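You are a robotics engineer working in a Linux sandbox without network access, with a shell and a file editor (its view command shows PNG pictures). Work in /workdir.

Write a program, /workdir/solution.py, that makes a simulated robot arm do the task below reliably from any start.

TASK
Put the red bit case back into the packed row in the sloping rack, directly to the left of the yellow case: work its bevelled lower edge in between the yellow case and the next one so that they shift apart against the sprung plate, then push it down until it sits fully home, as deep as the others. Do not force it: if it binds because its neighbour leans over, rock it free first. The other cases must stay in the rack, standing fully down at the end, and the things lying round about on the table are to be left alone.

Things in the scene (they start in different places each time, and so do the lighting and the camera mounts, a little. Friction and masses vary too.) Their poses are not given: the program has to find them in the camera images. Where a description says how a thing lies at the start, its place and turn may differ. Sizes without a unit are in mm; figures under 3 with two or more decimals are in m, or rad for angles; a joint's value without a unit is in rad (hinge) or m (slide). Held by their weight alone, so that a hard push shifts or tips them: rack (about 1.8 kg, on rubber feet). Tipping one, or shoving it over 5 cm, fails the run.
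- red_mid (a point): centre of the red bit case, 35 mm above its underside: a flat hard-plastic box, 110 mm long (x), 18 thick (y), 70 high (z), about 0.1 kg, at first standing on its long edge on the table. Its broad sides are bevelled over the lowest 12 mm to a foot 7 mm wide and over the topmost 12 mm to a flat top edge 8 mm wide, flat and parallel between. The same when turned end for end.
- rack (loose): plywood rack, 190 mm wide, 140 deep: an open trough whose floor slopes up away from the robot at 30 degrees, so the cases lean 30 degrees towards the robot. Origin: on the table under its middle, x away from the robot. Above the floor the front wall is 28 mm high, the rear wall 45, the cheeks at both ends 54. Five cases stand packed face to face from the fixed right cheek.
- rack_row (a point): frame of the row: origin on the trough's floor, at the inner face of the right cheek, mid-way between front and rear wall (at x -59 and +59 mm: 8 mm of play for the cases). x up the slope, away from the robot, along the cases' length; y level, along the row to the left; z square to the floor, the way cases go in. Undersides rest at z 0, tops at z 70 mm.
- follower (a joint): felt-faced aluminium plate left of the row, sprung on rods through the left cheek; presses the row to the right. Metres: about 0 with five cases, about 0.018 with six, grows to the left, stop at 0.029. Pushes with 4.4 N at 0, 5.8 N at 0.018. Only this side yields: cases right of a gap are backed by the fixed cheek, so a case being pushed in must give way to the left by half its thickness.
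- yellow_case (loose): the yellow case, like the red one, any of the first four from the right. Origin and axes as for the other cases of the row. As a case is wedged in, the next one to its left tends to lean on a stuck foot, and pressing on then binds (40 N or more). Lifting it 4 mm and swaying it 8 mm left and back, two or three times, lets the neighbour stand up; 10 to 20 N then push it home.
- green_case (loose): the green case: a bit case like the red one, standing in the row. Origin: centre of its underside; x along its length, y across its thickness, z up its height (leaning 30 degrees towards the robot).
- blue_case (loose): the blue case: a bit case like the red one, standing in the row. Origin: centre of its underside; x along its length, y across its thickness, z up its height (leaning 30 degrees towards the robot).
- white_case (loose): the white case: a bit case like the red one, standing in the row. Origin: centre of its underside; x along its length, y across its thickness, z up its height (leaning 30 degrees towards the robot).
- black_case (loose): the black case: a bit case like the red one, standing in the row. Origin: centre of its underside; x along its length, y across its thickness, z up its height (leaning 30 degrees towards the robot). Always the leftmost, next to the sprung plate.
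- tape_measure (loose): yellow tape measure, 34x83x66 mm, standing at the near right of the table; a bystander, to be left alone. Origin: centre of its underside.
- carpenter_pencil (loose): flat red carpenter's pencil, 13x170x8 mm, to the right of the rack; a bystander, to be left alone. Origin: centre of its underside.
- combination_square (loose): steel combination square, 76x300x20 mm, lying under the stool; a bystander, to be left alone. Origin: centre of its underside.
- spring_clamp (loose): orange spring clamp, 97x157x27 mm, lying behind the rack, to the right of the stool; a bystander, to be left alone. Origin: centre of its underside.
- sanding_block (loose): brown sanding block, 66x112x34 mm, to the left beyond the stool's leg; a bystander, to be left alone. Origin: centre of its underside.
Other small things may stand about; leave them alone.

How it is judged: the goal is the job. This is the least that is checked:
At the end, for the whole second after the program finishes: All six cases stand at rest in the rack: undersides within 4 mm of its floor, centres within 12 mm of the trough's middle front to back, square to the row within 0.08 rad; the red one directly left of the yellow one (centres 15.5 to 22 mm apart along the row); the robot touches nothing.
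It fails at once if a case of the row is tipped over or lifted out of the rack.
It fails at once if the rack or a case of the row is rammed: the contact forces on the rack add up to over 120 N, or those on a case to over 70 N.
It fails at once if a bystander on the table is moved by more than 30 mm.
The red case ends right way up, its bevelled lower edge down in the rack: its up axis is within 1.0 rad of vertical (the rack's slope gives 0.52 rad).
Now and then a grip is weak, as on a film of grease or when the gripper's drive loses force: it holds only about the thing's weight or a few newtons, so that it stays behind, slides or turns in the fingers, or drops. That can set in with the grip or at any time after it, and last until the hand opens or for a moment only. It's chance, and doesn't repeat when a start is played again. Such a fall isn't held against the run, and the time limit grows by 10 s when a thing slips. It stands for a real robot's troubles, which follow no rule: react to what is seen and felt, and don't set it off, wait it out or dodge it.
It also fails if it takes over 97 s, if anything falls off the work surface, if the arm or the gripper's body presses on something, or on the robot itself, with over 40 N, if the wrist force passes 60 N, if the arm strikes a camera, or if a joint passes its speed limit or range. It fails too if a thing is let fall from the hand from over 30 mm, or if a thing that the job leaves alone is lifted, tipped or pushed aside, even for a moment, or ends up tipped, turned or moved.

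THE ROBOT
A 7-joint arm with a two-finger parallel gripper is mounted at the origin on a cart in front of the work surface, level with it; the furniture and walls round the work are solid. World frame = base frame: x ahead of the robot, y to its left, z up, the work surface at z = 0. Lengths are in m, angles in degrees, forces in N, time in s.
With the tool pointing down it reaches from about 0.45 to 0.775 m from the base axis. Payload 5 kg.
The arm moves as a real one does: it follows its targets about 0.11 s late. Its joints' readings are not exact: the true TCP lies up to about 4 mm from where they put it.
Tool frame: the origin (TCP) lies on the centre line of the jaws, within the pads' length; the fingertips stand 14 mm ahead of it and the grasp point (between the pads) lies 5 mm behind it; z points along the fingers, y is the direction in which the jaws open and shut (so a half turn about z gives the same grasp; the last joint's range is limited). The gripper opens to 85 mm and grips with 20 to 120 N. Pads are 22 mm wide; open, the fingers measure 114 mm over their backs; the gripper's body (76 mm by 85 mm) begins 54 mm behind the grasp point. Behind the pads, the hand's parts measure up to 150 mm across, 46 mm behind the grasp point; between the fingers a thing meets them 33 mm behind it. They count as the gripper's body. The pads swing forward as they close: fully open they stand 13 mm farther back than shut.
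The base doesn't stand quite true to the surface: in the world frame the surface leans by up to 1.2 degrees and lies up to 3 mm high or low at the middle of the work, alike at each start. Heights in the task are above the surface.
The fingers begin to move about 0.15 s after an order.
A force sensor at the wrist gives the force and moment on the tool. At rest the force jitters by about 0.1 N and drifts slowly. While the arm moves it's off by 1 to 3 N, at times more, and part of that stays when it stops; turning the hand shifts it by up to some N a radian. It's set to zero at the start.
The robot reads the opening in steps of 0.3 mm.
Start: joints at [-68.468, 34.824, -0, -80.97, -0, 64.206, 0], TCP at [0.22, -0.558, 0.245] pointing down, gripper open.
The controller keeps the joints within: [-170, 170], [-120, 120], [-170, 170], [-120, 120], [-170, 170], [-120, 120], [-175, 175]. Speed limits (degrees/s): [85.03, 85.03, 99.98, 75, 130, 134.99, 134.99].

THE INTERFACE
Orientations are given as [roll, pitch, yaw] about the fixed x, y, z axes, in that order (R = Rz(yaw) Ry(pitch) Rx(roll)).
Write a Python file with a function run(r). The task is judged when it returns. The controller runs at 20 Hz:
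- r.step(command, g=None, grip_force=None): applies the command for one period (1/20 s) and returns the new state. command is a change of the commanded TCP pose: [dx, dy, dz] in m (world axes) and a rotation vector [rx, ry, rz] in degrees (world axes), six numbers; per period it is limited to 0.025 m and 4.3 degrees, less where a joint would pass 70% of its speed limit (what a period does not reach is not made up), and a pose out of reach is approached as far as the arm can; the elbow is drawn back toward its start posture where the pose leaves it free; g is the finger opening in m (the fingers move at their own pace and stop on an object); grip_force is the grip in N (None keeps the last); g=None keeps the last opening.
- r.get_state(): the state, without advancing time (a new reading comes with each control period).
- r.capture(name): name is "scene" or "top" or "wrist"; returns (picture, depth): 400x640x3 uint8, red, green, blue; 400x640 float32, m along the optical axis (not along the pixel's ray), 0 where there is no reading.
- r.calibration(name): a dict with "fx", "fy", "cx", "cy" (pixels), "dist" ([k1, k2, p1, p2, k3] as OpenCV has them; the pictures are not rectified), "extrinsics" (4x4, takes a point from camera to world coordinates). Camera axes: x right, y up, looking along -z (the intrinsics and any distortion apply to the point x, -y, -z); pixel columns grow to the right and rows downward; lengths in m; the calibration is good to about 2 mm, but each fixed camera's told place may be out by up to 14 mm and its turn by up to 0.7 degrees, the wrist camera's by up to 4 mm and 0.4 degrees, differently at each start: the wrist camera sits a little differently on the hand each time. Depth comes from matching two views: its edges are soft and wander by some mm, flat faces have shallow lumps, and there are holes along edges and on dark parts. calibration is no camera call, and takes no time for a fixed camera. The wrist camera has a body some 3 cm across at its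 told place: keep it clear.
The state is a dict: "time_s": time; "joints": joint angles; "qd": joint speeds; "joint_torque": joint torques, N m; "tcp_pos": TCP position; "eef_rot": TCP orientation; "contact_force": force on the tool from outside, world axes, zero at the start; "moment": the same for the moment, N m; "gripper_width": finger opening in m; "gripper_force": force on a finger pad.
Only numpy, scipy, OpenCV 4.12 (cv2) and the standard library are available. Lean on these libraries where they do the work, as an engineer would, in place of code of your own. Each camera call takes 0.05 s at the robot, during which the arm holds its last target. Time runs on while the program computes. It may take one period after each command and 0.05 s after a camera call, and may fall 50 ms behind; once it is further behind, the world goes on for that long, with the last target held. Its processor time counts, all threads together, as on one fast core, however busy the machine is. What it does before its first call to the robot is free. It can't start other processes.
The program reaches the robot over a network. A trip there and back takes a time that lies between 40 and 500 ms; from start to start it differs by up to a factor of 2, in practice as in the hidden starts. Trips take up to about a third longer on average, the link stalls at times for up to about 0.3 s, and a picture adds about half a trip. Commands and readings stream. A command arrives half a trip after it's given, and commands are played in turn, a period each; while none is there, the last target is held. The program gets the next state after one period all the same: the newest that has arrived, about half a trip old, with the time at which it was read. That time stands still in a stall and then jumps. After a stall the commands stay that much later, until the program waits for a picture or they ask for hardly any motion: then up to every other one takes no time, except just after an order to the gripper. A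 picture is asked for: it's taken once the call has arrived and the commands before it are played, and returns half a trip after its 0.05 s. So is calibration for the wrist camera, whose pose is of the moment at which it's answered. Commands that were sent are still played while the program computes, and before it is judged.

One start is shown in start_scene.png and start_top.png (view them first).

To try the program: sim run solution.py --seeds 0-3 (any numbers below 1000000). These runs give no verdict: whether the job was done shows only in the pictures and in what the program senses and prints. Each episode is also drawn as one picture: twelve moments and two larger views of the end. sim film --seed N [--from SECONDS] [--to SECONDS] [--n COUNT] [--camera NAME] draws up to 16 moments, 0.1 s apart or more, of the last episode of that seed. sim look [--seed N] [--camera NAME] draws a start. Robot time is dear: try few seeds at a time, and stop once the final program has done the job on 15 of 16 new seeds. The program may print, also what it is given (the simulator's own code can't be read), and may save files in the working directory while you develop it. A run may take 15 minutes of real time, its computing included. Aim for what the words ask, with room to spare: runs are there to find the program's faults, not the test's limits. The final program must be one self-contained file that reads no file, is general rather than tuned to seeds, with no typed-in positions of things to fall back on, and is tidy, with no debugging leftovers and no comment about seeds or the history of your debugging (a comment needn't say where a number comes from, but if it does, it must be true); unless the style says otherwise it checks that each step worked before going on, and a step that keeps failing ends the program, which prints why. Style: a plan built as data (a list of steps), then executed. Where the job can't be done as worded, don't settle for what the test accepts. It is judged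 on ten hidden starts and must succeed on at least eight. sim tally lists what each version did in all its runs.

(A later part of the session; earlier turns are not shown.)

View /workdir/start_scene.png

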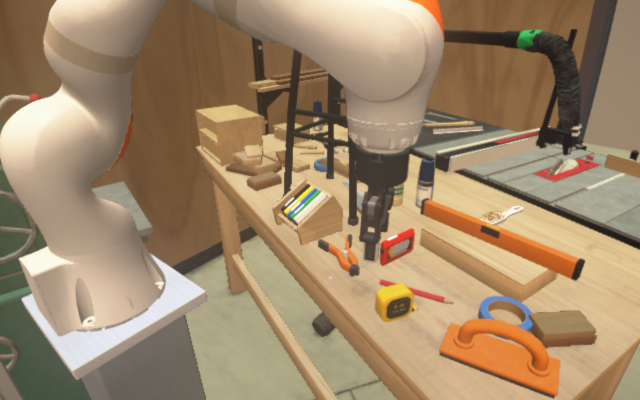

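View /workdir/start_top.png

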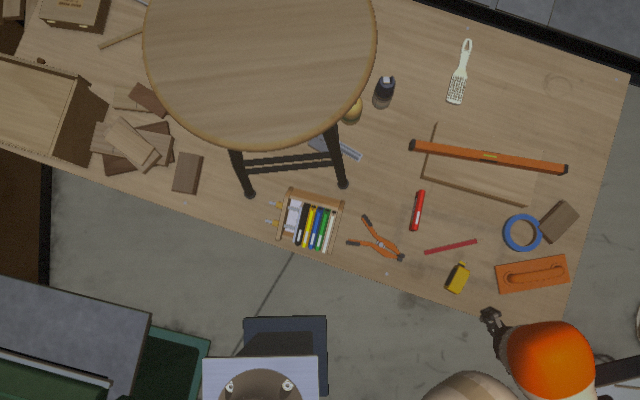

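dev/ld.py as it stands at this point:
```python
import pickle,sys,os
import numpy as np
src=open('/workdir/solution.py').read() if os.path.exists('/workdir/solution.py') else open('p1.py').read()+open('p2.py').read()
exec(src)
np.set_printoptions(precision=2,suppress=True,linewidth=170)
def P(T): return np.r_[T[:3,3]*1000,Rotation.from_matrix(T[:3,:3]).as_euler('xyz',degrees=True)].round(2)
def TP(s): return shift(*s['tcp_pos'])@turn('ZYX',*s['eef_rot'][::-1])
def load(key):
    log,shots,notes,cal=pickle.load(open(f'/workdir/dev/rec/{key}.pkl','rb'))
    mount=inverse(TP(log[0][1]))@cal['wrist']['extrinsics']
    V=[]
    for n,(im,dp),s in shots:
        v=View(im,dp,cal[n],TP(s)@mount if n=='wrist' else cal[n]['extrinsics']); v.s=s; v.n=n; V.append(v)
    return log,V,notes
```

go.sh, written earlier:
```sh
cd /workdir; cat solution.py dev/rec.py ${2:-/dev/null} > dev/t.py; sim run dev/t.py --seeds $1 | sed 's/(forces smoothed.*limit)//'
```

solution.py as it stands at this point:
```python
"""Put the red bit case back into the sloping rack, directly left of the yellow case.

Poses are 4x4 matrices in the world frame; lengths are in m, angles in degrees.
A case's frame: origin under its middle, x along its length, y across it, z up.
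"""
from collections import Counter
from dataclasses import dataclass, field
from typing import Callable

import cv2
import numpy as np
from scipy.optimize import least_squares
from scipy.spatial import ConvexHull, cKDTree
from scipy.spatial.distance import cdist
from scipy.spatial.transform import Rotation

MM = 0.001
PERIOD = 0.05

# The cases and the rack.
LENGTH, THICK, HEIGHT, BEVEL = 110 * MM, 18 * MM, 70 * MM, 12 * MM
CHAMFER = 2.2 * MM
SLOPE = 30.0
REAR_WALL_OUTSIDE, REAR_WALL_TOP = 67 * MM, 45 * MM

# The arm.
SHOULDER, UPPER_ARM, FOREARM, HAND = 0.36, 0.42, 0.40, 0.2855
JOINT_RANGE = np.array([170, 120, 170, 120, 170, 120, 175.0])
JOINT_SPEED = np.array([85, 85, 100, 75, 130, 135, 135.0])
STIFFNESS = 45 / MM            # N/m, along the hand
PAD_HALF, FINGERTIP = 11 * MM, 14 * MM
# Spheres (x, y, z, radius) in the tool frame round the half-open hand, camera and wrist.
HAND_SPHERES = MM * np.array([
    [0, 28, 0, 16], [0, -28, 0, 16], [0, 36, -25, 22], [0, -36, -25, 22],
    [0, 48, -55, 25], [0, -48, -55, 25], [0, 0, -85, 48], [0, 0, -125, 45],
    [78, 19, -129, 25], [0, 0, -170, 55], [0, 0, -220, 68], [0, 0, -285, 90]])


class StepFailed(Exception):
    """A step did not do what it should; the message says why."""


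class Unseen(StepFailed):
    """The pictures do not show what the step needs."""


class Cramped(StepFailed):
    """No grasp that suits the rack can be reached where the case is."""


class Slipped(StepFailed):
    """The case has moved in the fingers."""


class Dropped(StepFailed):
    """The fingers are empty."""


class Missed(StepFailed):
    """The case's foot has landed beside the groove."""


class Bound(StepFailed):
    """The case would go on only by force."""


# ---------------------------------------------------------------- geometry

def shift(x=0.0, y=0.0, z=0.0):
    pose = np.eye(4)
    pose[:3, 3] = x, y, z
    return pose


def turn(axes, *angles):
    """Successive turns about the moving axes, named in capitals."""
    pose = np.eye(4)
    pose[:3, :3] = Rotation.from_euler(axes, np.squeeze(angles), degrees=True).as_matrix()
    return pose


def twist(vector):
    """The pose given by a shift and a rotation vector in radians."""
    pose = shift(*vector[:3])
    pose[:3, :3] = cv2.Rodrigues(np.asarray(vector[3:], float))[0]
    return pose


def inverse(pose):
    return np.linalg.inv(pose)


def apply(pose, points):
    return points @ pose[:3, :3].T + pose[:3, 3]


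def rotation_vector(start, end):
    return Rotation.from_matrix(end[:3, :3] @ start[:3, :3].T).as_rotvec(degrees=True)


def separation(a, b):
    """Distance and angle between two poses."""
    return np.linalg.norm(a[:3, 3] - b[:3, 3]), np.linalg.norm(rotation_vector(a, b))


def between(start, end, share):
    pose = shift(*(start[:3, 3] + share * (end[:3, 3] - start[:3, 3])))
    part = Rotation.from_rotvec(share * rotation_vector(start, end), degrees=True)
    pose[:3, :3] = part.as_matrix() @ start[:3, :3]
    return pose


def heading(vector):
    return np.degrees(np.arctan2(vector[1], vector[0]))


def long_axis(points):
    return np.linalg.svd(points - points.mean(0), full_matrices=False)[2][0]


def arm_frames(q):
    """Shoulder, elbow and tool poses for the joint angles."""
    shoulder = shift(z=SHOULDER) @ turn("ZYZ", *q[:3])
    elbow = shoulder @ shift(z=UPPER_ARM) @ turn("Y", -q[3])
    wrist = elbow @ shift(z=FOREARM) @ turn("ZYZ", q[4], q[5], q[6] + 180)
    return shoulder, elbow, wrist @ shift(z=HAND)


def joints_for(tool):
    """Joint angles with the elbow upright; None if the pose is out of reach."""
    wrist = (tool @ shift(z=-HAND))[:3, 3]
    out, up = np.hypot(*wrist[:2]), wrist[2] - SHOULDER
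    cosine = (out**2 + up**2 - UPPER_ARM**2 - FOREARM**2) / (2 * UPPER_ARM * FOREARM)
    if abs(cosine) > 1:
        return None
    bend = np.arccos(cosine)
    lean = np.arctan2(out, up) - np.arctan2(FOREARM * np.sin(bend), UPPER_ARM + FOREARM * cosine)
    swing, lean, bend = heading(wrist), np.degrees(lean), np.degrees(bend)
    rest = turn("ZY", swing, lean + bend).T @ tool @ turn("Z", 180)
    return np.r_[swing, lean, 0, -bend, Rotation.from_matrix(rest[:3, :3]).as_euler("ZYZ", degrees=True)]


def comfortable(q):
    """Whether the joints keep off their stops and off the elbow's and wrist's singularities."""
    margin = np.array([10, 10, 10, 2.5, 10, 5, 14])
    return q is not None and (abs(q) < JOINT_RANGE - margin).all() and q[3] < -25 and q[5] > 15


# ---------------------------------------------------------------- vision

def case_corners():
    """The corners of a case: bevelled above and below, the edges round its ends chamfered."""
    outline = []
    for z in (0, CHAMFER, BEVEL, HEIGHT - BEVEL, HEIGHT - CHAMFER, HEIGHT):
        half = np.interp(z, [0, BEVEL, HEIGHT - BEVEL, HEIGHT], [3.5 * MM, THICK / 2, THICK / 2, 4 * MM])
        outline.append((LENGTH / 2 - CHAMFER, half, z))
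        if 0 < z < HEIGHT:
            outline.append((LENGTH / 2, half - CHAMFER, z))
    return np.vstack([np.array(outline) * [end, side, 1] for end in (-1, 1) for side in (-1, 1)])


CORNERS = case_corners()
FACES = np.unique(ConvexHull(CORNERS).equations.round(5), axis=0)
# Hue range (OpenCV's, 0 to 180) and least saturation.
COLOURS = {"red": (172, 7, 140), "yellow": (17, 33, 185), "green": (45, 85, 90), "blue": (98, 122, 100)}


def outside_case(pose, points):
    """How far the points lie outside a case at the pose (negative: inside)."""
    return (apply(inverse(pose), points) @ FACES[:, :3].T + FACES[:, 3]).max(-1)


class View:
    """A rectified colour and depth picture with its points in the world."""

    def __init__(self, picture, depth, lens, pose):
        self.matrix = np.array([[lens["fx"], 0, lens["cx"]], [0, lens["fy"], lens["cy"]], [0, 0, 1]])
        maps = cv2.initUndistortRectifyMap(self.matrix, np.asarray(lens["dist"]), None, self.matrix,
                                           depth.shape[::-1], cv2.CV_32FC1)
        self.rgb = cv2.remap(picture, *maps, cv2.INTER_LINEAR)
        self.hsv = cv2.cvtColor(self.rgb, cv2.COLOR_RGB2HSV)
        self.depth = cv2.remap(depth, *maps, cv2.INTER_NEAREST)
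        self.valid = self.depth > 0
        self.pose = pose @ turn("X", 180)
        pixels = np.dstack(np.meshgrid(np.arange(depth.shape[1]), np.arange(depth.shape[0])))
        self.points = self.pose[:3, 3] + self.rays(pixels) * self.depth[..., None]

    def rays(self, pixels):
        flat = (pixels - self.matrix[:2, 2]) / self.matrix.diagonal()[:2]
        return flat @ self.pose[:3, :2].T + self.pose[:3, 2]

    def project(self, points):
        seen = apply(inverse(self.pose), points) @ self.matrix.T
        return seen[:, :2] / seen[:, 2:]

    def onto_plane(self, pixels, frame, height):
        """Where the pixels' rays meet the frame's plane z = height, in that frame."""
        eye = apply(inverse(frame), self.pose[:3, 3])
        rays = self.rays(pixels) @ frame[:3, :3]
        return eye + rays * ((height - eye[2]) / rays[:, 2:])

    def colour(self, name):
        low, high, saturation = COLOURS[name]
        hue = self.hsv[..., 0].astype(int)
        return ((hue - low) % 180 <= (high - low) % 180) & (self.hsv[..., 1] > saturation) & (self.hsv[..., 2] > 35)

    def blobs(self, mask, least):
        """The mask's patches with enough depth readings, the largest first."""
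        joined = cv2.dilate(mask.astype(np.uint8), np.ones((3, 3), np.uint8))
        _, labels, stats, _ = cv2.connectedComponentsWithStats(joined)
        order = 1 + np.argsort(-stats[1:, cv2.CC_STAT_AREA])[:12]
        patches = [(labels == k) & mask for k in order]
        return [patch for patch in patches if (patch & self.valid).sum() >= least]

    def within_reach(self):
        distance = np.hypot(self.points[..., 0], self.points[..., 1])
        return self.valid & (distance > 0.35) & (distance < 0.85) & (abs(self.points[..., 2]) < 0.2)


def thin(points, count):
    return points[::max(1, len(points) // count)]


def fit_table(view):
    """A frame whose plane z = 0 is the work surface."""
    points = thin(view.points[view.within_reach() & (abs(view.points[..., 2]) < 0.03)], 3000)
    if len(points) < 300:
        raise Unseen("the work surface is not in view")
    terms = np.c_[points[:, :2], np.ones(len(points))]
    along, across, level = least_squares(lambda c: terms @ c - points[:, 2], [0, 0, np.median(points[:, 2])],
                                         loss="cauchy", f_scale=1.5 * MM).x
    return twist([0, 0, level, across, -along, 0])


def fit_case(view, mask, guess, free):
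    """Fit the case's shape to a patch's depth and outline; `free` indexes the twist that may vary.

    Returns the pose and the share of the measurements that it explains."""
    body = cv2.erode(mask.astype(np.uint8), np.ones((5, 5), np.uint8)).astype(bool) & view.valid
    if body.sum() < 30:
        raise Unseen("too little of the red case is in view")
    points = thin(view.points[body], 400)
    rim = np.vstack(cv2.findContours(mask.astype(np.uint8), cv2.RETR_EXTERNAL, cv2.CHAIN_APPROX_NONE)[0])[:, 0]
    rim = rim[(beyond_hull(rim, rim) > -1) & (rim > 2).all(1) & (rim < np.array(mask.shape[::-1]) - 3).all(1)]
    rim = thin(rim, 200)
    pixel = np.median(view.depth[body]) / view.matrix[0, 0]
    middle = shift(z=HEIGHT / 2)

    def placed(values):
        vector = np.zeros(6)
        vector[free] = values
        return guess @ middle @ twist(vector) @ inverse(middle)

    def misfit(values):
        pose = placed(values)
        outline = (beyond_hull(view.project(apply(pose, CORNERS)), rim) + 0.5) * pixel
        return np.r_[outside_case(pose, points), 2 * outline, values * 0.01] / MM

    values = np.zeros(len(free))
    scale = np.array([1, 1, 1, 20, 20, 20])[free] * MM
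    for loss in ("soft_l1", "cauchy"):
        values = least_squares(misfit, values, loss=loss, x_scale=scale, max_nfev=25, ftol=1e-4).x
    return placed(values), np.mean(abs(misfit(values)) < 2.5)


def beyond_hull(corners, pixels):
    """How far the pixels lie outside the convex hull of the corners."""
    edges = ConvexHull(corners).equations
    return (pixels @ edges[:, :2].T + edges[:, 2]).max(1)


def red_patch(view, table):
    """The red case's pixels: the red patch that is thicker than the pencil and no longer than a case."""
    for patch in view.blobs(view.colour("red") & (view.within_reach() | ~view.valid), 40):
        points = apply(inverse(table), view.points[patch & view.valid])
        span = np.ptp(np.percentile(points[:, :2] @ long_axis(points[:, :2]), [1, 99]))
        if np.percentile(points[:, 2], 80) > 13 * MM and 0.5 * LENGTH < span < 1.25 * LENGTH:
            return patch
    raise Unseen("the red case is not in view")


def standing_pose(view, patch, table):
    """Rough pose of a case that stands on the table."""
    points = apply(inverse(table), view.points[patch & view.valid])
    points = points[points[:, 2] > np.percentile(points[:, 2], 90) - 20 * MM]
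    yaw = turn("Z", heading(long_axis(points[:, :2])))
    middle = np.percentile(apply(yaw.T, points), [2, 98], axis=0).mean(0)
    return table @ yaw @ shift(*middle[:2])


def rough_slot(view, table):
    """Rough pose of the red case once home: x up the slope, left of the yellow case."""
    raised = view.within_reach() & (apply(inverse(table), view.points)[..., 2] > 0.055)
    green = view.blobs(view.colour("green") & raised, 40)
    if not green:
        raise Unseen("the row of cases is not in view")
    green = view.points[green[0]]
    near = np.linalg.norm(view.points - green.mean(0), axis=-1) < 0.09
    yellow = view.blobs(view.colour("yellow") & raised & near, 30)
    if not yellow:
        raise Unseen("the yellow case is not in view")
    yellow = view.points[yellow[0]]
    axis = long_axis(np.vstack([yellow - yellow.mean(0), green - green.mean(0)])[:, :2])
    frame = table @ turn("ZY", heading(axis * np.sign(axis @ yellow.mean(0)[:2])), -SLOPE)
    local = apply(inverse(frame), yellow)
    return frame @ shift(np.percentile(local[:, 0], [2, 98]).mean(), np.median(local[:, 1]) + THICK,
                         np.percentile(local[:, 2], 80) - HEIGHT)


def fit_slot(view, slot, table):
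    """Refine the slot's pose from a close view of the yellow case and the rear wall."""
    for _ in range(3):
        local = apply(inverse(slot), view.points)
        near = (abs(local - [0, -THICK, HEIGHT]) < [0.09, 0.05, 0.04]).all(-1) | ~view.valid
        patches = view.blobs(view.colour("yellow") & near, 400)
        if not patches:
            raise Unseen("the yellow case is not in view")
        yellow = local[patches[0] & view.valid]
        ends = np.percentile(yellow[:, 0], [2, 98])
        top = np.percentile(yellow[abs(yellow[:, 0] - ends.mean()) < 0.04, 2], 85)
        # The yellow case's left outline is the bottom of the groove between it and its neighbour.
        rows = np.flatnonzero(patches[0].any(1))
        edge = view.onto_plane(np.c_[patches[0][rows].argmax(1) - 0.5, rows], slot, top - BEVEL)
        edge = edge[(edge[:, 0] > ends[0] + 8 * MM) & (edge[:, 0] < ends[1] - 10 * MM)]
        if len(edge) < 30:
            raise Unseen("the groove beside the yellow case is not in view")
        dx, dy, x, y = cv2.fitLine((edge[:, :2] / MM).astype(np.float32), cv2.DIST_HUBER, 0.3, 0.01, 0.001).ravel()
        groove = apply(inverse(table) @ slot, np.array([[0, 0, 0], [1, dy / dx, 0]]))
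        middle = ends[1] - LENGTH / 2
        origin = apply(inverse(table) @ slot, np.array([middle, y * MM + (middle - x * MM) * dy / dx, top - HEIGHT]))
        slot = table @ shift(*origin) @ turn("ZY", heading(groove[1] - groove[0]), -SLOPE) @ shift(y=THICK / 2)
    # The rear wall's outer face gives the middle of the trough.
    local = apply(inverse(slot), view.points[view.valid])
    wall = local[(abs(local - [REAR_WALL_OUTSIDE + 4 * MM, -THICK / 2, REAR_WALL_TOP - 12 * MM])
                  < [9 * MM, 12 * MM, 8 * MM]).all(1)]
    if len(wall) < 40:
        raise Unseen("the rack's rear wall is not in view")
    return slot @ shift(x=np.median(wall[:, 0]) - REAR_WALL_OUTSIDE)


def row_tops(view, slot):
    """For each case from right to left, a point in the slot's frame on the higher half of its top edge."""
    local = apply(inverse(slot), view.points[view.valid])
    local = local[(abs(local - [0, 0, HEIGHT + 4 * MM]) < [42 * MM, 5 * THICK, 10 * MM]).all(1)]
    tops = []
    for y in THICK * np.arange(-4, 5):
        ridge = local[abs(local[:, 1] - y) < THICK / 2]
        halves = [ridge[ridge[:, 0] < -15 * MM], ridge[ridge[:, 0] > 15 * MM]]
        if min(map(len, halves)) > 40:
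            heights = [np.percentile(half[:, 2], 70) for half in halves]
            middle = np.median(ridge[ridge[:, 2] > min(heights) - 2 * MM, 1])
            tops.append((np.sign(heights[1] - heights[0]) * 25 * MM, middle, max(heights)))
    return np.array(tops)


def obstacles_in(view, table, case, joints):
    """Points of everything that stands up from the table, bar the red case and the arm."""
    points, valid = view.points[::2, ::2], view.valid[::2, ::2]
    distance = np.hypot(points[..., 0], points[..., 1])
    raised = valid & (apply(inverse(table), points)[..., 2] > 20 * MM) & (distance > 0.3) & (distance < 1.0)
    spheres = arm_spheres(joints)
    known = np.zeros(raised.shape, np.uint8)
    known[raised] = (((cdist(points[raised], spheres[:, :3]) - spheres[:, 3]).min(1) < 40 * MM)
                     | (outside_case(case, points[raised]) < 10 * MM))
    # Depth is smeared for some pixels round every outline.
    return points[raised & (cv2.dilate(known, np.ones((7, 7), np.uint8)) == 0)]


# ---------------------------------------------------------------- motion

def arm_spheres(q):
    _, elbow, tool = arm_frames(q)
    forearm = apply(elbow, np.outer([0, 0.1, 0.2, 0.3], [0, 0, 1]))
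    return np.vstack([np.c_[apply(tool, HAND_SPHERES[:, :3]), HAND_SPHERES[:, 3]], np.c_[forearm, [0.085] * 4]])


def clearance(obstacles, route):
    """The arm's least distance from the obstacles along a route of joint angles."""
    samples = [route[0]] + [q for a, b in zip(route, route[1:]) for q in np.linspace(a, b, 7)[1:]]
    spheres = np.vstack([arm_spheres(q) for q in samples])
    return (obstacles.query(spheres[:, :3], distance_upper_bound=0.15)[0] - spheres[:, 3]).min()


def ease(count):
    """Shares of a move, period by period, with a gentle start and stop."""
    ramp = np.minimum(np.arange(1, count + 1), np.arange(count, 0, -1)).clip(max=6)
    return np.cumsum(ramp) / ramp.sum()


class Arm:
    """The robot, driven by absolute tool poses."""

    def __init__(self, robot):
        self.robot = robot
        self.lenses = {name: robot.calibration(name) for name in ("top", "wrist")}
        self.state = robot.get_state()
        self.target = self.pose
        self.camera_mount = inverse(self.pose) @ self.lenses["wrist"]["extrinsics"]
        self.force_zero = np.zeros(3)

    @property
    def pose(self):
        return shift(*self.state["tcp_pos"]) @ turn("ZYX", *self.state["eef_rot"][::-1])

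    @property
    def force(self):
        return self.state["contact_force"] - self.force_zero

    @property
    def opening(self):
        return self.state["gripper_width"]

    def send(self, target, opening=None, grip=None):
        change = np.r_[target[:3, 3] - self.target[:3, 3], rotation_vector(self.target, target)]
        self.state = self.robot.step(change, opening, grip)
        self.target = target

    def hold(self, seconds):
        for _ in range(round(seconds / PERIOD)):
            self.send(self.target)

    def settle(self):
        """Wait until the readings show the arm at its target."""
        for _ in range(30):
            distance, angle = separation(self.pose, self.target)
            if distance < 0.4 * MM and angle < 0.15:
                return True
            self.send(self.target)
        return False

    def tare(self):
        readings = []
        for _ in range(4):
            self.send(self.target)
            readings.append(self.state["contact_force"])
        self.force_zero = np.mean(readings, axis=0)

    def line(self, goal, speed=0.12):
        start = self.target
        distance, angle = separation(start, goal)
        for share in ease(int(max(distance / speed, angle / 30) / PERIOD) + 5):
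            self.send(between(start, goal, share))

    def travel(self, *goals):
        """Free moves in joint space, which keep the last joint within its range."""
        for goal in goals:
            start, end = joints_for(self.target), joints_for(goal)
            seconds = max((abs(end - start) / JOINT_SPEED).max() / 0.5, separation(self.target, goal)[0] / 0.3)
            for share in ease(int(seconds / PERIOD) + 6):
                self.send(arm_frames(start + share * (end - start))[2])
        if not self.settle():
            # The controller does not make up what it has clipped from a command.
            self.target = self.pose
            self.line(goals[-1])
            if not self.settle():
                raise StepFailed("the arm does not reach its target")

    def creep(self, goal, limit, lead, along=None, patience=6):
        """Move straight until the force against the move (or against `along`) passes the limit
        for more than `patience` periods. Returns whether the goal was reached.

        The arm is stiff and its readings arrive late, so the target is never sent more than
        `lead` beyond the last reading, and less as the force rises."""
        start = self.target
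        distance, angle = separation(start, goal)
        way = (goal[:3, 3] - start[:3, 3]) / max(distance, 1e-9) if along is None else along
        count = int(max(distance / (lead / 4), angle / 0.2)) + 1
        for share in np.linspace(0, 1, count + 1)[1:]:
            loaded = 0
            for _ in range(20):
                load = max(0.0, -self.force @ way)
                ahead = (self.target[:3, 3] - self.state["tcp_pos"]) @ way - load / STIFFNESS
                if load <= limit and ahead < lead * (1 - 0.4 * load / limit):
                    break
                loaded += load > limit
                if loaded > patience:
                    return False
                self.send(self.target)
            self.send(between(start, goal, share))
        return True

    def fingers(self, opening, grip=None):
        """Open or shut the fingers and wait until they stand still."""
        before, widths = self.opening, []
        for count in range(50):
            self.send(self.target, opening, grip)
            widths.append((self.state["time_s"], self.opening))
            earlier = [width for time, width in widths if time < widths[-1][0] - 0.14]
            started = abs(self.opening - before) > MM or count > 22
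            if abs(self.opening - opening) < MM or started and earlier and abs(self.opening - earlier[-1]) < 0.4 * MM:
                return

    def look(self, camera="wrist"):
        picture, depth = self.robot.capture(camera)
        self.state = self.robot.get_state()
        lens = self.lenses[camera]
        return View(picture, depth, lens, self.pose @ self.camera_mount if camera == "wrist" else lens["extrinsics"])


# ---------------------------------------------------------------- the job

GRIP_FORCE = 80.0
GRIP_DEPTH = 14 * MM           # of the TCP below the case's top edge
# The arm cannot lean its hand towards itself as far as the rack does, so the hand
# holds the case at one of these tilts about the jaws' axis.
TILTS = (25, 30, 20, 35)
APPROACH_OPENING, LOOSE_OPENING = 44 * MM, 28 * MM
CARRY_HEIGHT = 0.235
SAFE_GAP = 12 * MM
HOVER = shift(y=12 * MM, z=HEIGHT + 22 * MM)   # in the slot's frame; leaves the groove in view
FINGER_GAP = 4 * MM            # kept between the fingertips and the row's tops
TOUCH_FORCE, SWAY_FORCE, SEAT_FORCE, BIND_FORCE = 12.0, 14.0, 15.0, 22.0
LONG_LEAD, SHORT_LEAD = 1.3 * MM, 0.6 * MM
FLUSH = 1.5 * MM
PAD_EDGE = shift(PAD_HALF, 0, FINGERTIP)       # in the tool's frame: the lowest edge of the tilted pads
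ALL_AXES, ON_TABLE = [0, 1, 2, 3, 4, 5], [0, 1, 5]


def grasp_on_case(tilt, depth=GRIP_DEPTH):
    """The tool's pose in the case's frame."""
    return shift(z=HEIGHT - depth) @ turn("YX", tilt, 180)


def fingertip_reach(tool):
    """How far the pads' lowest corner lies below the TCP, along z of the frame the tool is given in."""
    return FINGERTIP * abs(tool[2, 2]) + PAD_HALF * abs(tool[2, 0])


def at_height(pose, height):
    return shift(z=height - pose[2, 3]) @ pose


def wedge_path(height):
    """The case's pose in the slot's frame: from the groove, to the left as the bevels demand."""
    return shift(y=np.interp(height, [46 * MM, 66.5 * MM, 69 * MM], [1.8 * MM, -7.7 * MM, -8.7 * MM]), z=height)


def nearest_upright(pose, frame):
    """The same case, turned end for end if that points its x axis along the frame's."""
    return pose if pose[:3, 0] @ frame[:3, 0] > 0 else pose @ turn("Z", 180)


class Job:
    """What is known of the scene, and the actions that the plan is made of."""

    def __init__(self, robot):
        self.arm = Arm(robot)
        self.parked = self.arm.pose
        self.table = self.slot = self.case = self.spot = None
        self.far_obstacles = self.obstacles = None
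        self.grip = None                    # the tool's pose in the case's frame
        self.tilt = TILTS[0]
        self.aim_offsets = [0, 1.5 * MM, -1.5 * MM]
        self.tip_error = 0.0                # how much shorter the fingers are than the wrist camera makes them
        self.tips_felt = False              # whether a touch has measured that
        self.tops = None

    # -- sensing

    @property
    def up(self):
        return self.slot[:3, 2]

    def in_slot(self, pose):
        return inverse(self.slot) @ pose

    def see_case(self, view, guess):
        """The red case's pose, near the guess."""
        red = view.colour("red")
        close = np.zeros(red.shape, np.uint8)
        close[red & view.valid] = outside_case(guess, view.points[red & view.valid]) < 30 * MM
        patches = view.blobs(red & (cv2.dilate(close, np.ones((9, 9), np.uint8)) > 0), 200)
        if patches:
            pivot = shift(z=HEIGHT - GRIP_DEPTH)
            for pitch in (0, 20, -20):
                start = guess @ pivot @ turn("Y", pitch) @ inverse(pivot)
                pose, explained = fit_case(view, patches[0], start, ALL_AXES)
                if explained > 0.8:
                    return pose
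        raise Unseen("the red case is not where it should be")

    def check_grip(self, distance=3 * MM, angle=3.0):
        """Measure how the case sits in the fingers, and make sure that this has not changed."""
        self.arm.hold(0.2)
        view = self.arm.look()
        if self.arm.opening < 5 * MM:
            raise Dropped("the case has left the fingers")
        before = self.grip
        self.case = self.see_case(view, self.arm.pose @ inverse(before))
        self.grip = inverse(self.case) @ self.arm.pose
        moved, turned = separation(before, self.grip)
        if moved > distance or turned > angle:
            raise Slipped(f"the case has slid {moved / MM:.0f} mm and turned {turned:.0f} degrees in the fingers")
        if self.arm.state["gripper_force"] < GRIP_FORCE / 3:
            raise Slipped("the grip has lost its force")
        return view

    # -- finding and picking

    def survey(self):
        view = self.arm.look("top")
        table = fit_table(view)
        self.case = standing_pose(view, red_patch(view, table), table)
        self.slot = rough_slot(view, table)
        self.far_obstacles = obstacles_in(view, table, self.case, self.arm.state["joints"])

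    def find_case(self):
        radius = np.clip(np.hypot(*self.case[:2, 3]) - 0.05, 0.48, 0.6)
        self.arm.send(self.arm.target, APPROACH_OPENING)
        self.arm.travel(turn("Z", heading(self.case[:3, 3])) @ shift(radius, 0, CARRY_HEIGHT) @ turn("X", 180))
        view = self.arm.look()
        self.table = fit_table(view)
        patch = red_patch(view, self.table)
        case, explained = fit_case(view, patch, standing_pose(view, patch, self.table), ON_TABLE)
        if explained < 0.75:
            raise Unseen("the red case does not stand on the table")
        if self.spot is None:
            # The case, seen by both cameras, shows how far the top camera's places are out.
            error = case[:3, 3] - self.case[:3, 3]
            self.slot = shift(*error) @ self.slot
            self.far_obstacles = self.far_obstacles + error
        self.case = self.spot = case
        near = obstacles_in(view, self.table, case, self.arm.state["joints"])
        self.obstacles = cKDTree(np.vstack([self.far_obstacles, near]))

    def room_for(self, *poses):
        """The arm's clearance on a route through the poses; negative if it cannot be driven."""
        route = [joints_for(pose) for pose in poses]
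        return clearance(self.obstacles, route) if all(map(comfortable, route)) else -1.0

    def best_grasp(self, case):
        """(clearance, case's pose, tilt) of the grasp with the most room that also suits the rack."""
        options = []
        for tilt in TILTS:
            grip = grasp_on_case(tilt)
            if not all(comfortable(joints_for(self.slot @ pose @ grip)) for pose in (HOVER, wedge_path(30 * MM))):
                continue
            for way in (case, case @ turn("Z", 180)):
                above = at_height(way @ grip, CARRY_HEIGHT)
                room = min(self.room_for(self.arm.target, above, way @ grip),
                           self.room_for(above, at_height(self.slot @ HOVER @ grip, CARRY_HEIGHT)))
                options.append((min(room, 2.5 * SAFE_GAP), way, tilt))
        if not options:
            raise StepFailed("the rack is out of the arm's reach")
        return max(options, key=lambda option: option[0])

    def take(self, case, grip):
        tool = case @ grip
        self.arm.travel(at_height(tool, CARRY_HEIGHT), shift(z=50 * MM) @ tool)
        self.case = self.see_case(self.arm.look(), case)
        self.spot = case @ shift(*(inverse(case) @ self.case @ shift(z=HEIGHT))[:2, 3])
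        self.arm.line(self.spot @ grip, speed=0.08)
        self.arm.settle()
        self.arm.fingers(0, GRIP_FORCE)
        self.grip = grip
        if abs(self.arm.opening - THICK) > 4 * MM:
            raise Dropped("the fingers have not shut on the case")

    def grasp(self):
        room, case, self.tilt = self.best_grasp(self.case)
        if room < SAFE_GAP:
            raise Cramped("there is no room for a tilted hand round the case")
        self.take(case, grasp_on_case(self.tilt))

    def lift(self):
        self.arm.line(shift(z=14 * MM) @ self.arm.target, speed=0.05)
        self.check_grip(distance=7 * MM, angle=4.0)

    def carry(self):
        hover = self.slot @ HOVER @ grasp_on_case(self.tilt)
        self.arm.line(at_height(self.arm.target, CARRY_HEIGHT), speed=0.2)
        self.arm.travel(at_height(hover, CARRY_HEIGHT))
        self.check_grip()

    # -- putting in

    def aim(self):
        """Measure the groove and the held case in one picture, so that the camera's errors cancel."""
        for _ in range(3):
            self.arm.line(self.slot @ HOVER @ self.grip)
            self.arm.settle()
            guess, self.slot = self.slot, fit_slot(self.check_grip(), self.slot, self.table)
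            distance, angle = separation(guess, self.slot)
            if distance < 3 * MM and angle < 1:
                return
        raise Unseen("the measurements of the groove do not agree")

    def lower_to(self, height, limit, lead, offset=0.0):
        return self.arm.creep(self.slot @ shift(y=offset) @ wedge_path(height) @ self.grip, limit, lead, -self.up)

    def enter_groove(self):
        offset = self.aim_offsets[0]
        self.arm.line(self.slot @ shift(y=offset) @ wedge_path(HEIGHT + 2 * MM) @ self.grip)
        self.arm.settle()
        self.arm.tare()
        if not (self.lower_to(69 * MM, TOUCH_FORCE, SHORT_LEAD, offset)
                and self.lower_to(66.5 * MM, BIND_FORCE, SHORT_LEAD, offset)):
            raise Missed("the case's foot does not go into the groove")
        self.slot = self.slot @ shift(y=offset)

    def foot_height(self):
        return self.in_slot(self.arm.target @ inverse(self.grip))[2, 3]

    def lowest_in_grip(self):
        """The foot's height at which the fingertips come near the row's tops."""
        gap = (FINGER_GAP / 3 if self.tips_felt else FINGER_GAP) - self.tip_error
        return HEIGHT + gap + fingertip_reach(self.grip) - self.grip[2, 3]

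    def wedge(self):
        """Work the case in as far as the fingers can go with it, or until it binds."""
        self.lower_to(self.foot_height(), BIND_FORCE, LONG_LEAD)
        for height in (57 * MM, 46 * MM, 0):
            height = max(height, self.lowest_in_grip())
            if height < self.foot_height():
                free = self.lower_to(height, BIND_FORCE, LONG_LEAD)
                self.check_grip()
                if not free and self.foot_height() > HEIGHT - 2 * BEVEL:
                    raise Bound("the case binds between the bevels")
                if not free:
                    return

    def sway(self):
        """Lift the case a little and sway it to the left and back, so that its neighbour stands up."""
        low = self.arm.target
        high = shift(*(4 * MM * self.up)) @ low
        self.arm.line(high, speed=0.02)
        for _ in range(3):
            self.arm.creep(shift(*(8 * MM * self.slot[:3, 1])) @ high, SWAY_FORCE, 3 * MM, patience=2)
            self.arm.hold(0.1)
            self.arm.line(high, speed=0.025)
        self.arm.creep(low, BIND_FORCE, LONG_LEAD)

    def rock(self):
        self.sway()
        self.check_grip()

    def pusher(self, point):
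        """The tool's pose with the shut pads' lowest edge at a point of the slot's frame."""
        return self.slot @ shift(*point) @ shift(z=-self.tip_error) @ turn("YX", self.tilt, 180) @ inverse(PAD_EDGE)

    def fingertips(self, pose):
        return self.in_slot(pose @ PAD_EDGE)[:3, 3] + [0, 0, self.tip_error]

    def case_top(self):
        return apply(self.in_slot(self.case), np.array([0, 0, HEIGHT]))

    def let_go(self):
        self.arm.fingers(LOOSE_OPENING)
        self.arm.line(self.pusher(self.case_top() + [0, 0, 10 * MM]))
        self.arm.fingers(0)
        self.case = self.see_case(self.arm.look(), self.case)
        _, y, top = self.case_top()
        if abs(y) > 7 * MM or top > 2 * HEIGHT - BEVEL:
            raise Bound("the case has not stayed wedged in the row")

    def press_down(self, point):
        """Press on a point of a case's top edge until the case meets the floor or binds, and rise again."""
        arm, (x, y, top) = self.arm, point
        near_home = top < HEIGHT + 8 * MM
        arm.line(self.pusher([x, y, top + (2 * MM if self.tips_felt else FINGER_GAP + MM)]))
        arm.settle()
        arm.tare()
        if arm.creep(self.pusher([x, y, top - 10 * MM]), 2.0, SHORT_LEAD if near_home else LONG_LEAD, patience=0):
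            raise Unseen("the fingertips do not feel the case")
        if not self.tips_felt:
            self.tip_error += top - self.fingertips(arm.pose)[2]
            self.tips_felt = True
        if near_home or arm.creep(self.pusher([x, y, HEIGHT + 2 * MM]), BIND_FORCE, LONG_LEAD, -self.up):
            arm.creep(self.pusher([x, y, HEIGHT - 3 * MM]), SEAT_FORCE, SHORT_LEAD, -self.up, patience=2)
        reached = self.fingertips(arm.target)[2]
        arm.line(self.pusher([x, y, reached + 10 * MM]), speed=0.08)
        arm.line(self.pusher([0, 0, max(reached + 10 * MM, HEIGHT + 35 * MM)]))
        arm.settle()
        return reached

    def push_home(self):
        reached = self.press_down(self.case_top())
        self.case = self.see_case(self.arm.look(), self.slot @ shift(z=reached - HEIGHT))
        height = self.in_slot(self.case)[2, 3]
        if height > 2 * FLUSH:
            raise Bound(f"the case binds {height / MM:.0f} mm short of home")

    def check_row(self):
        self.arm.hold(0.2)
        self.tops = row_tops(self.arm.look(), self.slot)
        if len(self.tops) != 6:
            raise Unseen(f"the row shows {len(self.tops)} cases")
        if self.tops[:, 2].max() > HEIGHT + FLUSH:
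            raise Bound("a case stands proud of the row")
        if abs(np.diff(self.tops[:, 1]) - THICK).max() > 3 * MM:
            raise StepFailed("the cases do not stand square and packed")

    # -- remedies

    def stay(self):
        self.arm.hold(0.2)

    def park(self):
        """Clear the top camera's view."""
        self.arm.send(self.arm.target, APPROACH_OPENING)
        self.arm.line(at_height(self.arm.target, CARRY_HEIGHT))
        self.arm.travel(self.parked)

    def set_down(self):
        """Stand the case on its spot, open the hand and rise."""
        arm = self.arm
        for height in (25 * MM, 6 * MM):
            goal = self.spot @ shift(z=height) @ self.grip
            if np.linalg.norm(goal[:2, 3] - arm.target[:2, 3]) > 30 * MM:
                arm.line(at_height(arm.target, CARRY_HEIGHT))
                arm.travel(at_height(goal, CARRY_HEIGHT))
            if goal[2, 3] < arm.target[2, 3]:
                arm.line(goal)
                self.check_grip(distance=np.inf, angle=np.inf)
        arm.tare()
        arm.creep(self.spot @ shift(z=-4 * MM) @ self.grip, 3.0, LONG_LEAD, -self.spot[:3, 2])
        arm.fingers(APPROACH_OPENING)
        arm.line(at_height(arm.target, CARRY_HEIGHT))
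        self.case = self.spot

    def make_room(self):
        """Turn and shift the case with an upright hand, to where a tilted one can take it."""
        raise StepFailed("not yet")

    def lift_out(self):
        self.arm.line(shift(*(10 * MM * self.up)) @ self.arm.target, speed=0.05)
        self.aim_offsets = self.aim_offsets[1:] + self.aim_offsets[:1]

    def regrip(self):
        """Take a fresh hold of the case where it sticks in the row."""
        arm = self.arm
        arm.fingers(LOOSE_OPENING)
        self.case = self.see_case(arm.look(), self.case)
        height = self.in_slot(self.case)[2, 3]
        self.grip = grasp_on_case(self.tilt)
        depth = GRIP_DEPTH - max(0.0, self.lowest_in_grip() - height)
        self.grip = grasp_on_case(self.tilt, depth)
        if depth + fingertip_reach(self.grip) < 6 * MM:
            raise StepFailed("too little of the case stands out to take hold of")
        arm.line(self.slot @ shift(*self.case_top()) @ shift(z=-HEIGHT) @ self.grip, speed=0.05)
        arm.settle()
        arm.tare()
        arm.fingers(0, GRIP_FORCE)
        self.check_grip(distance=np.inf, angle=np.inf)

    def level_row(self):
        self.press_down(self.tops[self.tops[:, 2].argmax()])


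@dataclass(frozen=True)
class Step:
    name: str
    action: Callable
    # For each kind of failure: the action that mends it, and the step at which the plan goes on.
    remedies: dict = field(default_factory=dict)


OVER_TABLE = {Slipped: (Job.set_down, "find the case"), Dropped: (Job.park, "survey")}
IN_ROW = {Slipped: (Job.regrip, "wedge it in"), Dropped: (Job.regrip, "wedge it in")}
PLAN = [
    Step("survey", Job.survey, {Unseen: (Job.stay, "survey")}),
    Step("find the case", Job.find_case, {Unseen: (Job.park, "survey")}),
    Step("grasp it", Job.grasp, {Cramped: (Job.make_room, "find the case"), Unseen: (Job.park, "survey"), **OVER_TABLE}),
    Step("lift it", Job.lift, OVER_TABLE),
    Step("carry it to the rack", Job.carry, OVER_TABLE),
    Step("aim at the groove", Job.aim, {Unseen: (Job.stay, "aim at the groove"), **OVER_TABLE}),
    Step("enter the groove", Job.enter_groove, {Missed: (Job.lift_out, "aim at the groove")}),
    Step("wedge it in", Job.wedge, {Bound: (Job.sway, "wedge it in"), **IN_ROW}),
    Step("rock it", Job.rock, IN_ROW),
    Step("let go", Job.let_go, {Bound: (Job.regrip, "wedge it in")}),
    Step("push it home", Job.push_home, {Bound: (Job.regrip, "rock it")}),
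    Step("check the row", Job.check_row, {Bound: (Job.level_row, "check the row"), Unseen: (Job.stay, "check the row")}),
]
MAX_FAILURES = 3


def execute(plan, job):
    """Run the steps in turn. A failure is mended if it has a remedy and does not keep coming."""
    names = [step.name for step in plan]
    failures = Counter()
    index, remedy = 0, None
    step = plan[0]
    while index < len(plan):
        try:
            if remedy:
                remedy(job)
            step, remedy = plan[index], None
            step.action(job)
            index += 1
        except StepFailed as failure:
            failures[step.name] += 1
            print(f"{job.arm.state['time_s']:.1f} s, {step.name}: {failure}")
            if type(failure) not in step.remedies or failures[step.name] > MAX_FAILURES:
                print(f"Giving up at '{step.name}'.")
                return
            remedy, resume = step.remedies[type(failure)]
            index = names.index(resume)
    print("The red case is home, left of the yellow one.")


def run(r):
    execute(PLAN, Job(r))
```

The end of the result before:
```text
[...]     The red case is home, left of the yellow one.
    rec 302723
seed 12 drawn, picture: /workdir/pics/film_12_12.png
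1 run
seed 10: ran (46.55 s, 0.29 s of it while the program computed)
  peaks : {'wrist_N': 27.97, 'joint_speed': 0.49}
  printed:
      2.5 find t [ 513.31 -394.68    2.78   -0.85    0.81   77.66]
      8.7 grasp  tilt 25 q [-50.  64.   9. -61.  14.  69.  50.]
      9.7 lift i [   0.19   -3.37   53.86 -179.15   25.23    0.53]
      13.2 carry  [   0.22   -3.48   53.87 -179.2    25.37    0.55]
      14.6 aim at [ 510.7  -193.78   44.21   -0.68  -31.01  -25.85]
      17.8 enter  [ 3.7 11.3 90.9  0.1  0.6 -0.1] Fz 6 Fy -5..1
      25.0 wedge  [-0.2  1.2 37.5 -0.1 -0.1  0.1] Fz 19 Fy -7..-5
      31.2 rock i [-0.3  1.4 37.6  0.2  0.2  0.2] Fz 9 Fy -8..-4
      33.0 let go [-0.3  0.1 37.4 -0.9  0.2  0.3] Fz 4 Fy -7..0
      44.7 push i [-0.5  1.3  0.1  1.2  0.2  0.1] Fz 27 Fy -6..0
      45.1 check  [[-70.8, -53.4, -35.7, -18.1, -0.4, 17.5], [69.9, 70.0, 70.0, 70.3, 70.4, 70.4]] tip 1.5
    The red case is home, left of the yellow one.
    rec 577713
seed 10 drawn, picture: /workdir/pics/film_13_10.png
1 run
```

```bash
cd /workdir/dev; for k in 840022 302723 577713; do python3 - $k <<'E'
from ld import *
log,V,notes=load(sys.argv[1])
i0=[n[2] for n in notes if n[0]=='let go'][0];n=[n for n in notes if n[0]=='push it home'][0];slot,_,_,z,tip=n[1]
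d={}
for p,s in log[i0:n[2]]:
    h=(inverse(slot)@TP(s)@PAD_EDGE)[2,3]+tip-HEIGHT; k=int(np.floor(h*500))*2; d[k]=max(d.get(k,0),round((s['contact_force']-z)@slot[:3,2]))
print({k:v for k,v in d.items() if k<38})
E
done; cd ..; sed -i 's/self.tip_error = 0.0      /self.tip_error = 2 * MM   /' solution.py; bash dev/go.sh 20-27
```

```text
{36: 0, 34: 9, 32: 10, 30: 11, 28: 12, 26: 13, 24: 14, 22: 16, 20: 16, 18: 14, 16: 15, 14: 15, 12: 15, 10: 16, 8: 16, 6: 15, 4: 15, 2: 14, 0: 14, -2: 22}
{36: 0, 34: 1, 32: 6, 30: 7, 28: 7, 26: 7, 24: 7, 22: 7, 20: 7, 18: 7, 16: 7, 14: 7, 12: 7, 10: 7, 8: 7, 6: 6, 4: 6, 2: 6, 0: 9, -2: 25}
{36: 7, 34: 7, 32: 7, 30: 7, 28: 6, 26: 6, 24: 6, 22: 6, 20: 6, 18: 6, 16: 6, 14: 6, 12: 6, 10: 6, 8: 7, 6: 6, 4: 7, 2: 7, 0: 14, -2: 27}
seed 20: ran (54.43 s, 0.42 s of it while the program computed)
  peaks : {'wrist_N': 21.57, 'joint_speed': 0.4}
  printed:
      2.5 find t [ 490.78 -305.8     6.26    0.92    0.33 -173.07]
      9.6 grasp  tilt 35 q [ -70.   50.   32. -111.   59.    7.   63.]
      10.5 lift i [   0.07   -0.68   58.   -179.86   35.02    0.22]
      16.7 carry  [   0.22   -0.64   57.97 -179.97   34.93    0.26]
      19.1 aim at [ 506.35 -178.37   48.4    -0.78  -30.7   -19.25]
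      22.4 enter  [-0.2 11.8 92.2  0.1 -0.1  0.1] Fz 2 Fy -1..1
      32.1 wedge  [ 0.   3.  32.2  0.2 -0.2 -2.5] Fz 19 Fy -12..-2
      38.3 rock i [-0.1  1.4 31.8  0.1 -0.1 -0.2] Fz 14 Fy -12..-4
      40.0 let go [-0.6 -0.3 31.9 -2.   0.3 -0.1] Fz 6 Fy -7..0
      52.6 push i [-3.7 -0.5 -0.4 -0.3  0.2  0. ] Fz 22 Fy -1..0
      53.0 check  [[-35.5, -17.8, -0.1, 17.3, 34.7, 52.3], [70.0, 70.0, 69.9, 69.9, 70.2, 69.9]] tip 4.4
    The red case is home, left of the yellow one.
    rec 588142
seed 21: ran (58.94 s, 0.45 s of it while the program computed)
  peaks : {'wrist_N': 24.12, 'joint_speed': 0.44}
  printed:
      2.4 find t [ 474.46 -363.52    6.38    1.38    0.16 -167.25]
      9.2 grasp  tilt 25 q [ -59.   47.   16. -101.   27.   23.   93.]
      10.3 lift i [   0.27   -0.84   57.77 -179.2    25.22    0.36]
      16.3 carry  [   0.24   -0.71   57.55 -179.18   25.15    0.17]
      18.9 aim at [ 535.59 -136.33   47.5    -1.13  -31.    -26.24]
      22.4 enter  [-0.1 12.6 91.8 -0.   0.  -0.5] Fz 5 Fy -5..1
      31.6 wedge  [-0.6  1.  32.1 -0.1  0.2 -0.1] Fz 15 Fy -11..-5
      38.2 rock i [-0.8  1.5 32.   0.3  0.6  0. ] Fz 14 Fy -11..-5
      40.0 let go [-0.9  0.7 31.7  0.5  0.8 -0.3] Fz 4 Fy -8..0
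      51.1 push i [-3.8  1.6  1.8  1.4  2.2 -0.4] Fz 17 Fy -1..1
      51.6 check  [[-70.4, -53.0, -35.6, -17.6, -0.4, 17.4], [70.1, 70.2, 70.1, 70.0, 72.8, 70.2]] tip 2.7
    51.6 s, check the row: a case stands proud of the row
      57.5 check  [[-70.5, -53.0, -35.5, -17.7, -0.2, 17.8], [70.1, 70.2, 70.1, 70.0, 70.4, 70.0]] tip 2.7
    The red case is home, left of the yellow one.
    rec 627925
seed 22: ran (3.63 s, 0.17 s of it while the program computed)
  peaks : {'wrist_N': 2.26, 'joint_speed': 0.27}
  printed:
      2.2 find t [ 418.64 -344.5     3.16    0.97    0.92  163.17]
      2.2 grasp  tilt 25 q [ -46.   23.    8. -101.   -4.   56.    3.]
    2.2 s, grasp it: there is no room for a tilted hand round the case
    2.2 s, grasp it: not yet
    Giving up at 'grasp it'.
    rec 119440
seed 23: ran (57.14 s, 0.55 s of it while the program computed)
  peaks : {'wrist_N': 30.82, 'joint_speed': 0.49}
  printed:
      2.0 find t [ 387.4  -389.81    7.87    0.18    1.06  113.02]
      5.9 grasp  tilt 20 q [-50.  55.   3. -78.   4.  66.  17.]
      6.8 lift i [  0.07  -0.43  55.93 179.69  19.95   0.07]
      10.0 carry  [ -0.14  -0.41  55.81 179.69  19.76  -0.13]
      12.4 aim at [ 504.04 -222.14   50.05   -0.96  -30.69  -26.17]
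      15.5 enter  [-0.1 12.4 92.  -0.1  0.3 -0.2] Fz 5 Fy -3..2
      23.6 wedge  [-0.1  0.8 33.1 -0.3 -0.2 -0.2] Fz 16 Fy -10..-4
      29.4 rock i [-0.2  1.3 33.1 -0.1 -0.1 -0. ] Fz 14 Fy -10..-4
      30.9 let go [-0.5  0.2 33.2 -1.3  0.2 -0.2] Fz 6 Fy -7..1
      37.7 push i [-1.5  0.3 16.5 -0.6  0.  -0.1] Fz 26 Fy -1..0
    37.7 s, push it home: the case binds 17 mm short of home
      46.9 rock i [-1.6  0.6 16.4 -0.6  0.2 -0.2] Fz 6 Fy -8..-2
      48.4 let go [-1.8  0.5 16.3  0.   0.3 -0. ] Fz 7 Fy -4..0
      55.3 push i [-1.4  1.2 -0.5  0.8 -0.3 -0.4] Fz 31 Fy -3..0
      55.7 check  [[-17.6, 0.1, 17.6, 35.2, 53.0, 71.1], [69.9, 70.3, 70.1, 70.0, 69.9, 69.6]] tip 5.6
    The red case is home, left of the yellow one.
    rec 262288
seed 24: ran (45.61 s, 0.47 s of it while the program computed)
  peaks : {'wrist_N': 22.81, 'joint_speed': 0.49}
  printed:
      2.4 find t [ 615.67 -374.16    5.42    0.08    1.27  129.43]
      7.8 grasp  tilt 20 q [ -30.   53.    1.  -82.  -20.   26. -142.]
      8.7 lift i [   0.2    -3.9    56.93 -179.41   20.17    0.25]
      13.1 carry  [   0.33   -4.01   56.83 -179.42   20.2     0.24]
      14.5 aim at [ 525.1  -180.33   46.14   -0.83  -31.06  -19.65]
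      17.6 enter  [ 1.8 11.2 89.9  0.6  0.8  0.2] Fz 4 Fy -4..1
      26.1 wedge  [-0.2  1.1 32.3 -0.   0.1  0.1] Fz 12 Fy -11..-4
      31.9 rock i [-0.4  1.5 32.4  0.2  0.2  0.1] Fz 11 Fy -10..-5
      33.5 let go [ 0.2  0.8 32.  -0.9 -0.3  0.2] Fz 5 Fy -7..0
      43.8 push i [-2.8  2.9 -0.6  2.5 -0.3 -0.1] Fz 23 Fy -1..1
      44.2 check  [[-35.4, -17.6, -0.1, 17.8, 35.3, 53.0], [69.7, 69.6, 70.0, 69.8, 70.2, 70.0]] tip -0.5
    The red case is home, left of the yellow one.
    rec 021705
seed 25: ran (64.94 s, 0.35 s of it while the program computed)
  peaks : {'wrist_N': 40.71, 'joint_speed': 0.41}
  printed:
      2.1 find t [ 419.   -326.48    4.95    1.28   -0.12 -135.18]
      8.7 grasp  tilt 25 q [-60.  47.  12. -99.  26.  39.  62.]
      9.8 lift i [   0.23   -3.52   56.12 -177.46   25.59    1.59]
      15.3 carry  [   0.2    -3.54   56.13 -177.41   25.6     1.39]
      17.7 aim at [ 501.24 -206.46   47.8    -0.72  -31.12  -21.61]
      21.1 enter  [ 0.2 12.2 91.9 -0.2 -0.  -0.3] Fz 7 Fy -4..1
      30.0 wedge  [-0.3  0.9 33.8 -0.1  0.2 -0.2] Fz 25 Fy -12..-5
      36.5 rock i [-0.1  1.5 33.5  0.2  0.1 -0. ] Fz 17 Fy -12..-4
      38.3 let go [-0.1 -0.8 33.5 -3.2  0.1 -0.3] Fz 6 Fy -6..1
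      45.4 push i [-0.6 -1.4 18.9 -6.  -0.1 -0.2] Fz 41 Fy -1..2
    45.4 s, push it home: the case binds 19 mm short of home
      55.0 rock i [ -0.8  -2.1  18.  -11.3  -0.2  -0.5] Fz 5 Fy -6..-3
      56.6 let go [-0.9 -1.3 18.1 -5.7 -0.  -0.2] Fz 6 Fy -5..2
      63.1 push i [-1.5  0.5  1.   0.9 -0.7 -0.4] Fz 19 Fy -3..1
      63.5 check  [[-35.9, -18.2, -0.7, 16.7, 34.5, 52.4], [70.1, 70.2, 71.4, 70.3, 69.8, 70.1]] tip 3.6
    The red case is home, left of the yellow one.
    rec 493025
seed 26: ran (48.34 s, 0.28 s of it while the program computed)
  peaks : {'wrist_N': 25.94, 'joint_speed': 0.49}
  printed:
      2.0 find t [ 489.17 -408.31    7.51   -0.9     0.55   61.74]
      7.8 grasp  tilt 25 q [-55.  60.  10. -70.  17.  60.  59.]
      8.8 lift i [   0.15   -1.67   55.5  -178.91   25.36    0.82]
      14.0 carry  [   0.17   -1.81   55.43 -179.38   25.2     0.74]
      16.4 aim at [ 510.97 -217.62   47.99   -0.84  -30.77  -16.37]
      19.8 enter  [ 0.1 12.  92.1  0.1  0.1  0.2] Fz 5 Fy -5..1
      27.5 wedge  [-0.1  1.2 34.1 -0.  -0.1 -0.1] Fz 11 Fy -9..-5
      33.5 rock i [-0.2  1.7 34.1  0.3  0.2  0.1] Fz 11 Fy -9..-4
      35.0 let go [-0.4  0.1 33.8  0.   0.2  0.1] Fz 3 Fy -6..0
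      46.6 push i [-1.4  1.5  0.1  1.6  0.2 -0.1] Fz 26 Fy -2..1
      46.9 check  [[-70.8, -53.0, -35.6, -18.0, -0.4, 17.0], [70.0, 70.3, 70.3, 70.5, 70.2, 70.7]] tip 4.8
    The red case is home, left of the yellow one.
    rec 373453
seed 27: ran (50.13 s, 0.56 s of it while the program computed)
  peaks : {'wrist_N': 22.73, 'joint_speed': 0.45}
  printed:
      2.2 find t [ 477.37 -385.35    3.87    1.51    0.13 -164.6 ]
      9.0 grasp  tilt 25 q [-59.  49.  15. -97.  26.  26.  91.]
      10.1 lift i [  0.44   1.39  56.57 179.05  25.49  -0.24]
      16.1 carry  [  0.39   1.53  56.4  179.21  25.23  -0.4 ]
      18.8 aim at [ 531.27 -157.34   45.     -1.27  -31.04  -22.72]
      22.1 enter  [-0.2 11.8 92.3  0.1  0.2  0.2] Fz 4 Fy -5..1
      30.2 wedge  [-0.4  1.1 33.1 -0.   0.2  0. ] Fz 9 Fy -9..-5
      36.2 rock i [-0.4  1.3 33.  -0.1  0.2  0.2] Fz 9 Fy -9..-5
      38.0 let go [-0.2  0.6 32.5  0.7  0.1  0.2] Fz 2 Fy -6..0
      48.3 push i [-1.2  1.6 -0.1  1.5 -0.4  0.1] Fz 23 Fy -0..1
      48.7 check  [[-70.9, -53.3, -35.6, -18.1, -0.3, 17.3], [70.0, 70.4, 70.2, 70.5, 70.5, 70.4]] tip 0.8
    The red case is home, left of the yellow one.
    rec 855345
seed 20 drawn, picture: /workdir/pics/film_21_20.png
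seed 21 drawn, picture: /workdir/pics/film_21_21.png
seed 22 drawn, picture: /workdir/pics/film_21_22.png
seed 23 drawn, picture: /workdir/pics/film_21_23.png
seed 24 drawn, picture: /workdir/pics/film_21_24.png
seed 25 drawn, picture: /workdir/pics/film_21_25.png
seed 26 drawn, picture: /workdir/pics/film_21_26.png
seed 27 drawn, picture: /workdir/pics/film_21_27.png
8 run
```

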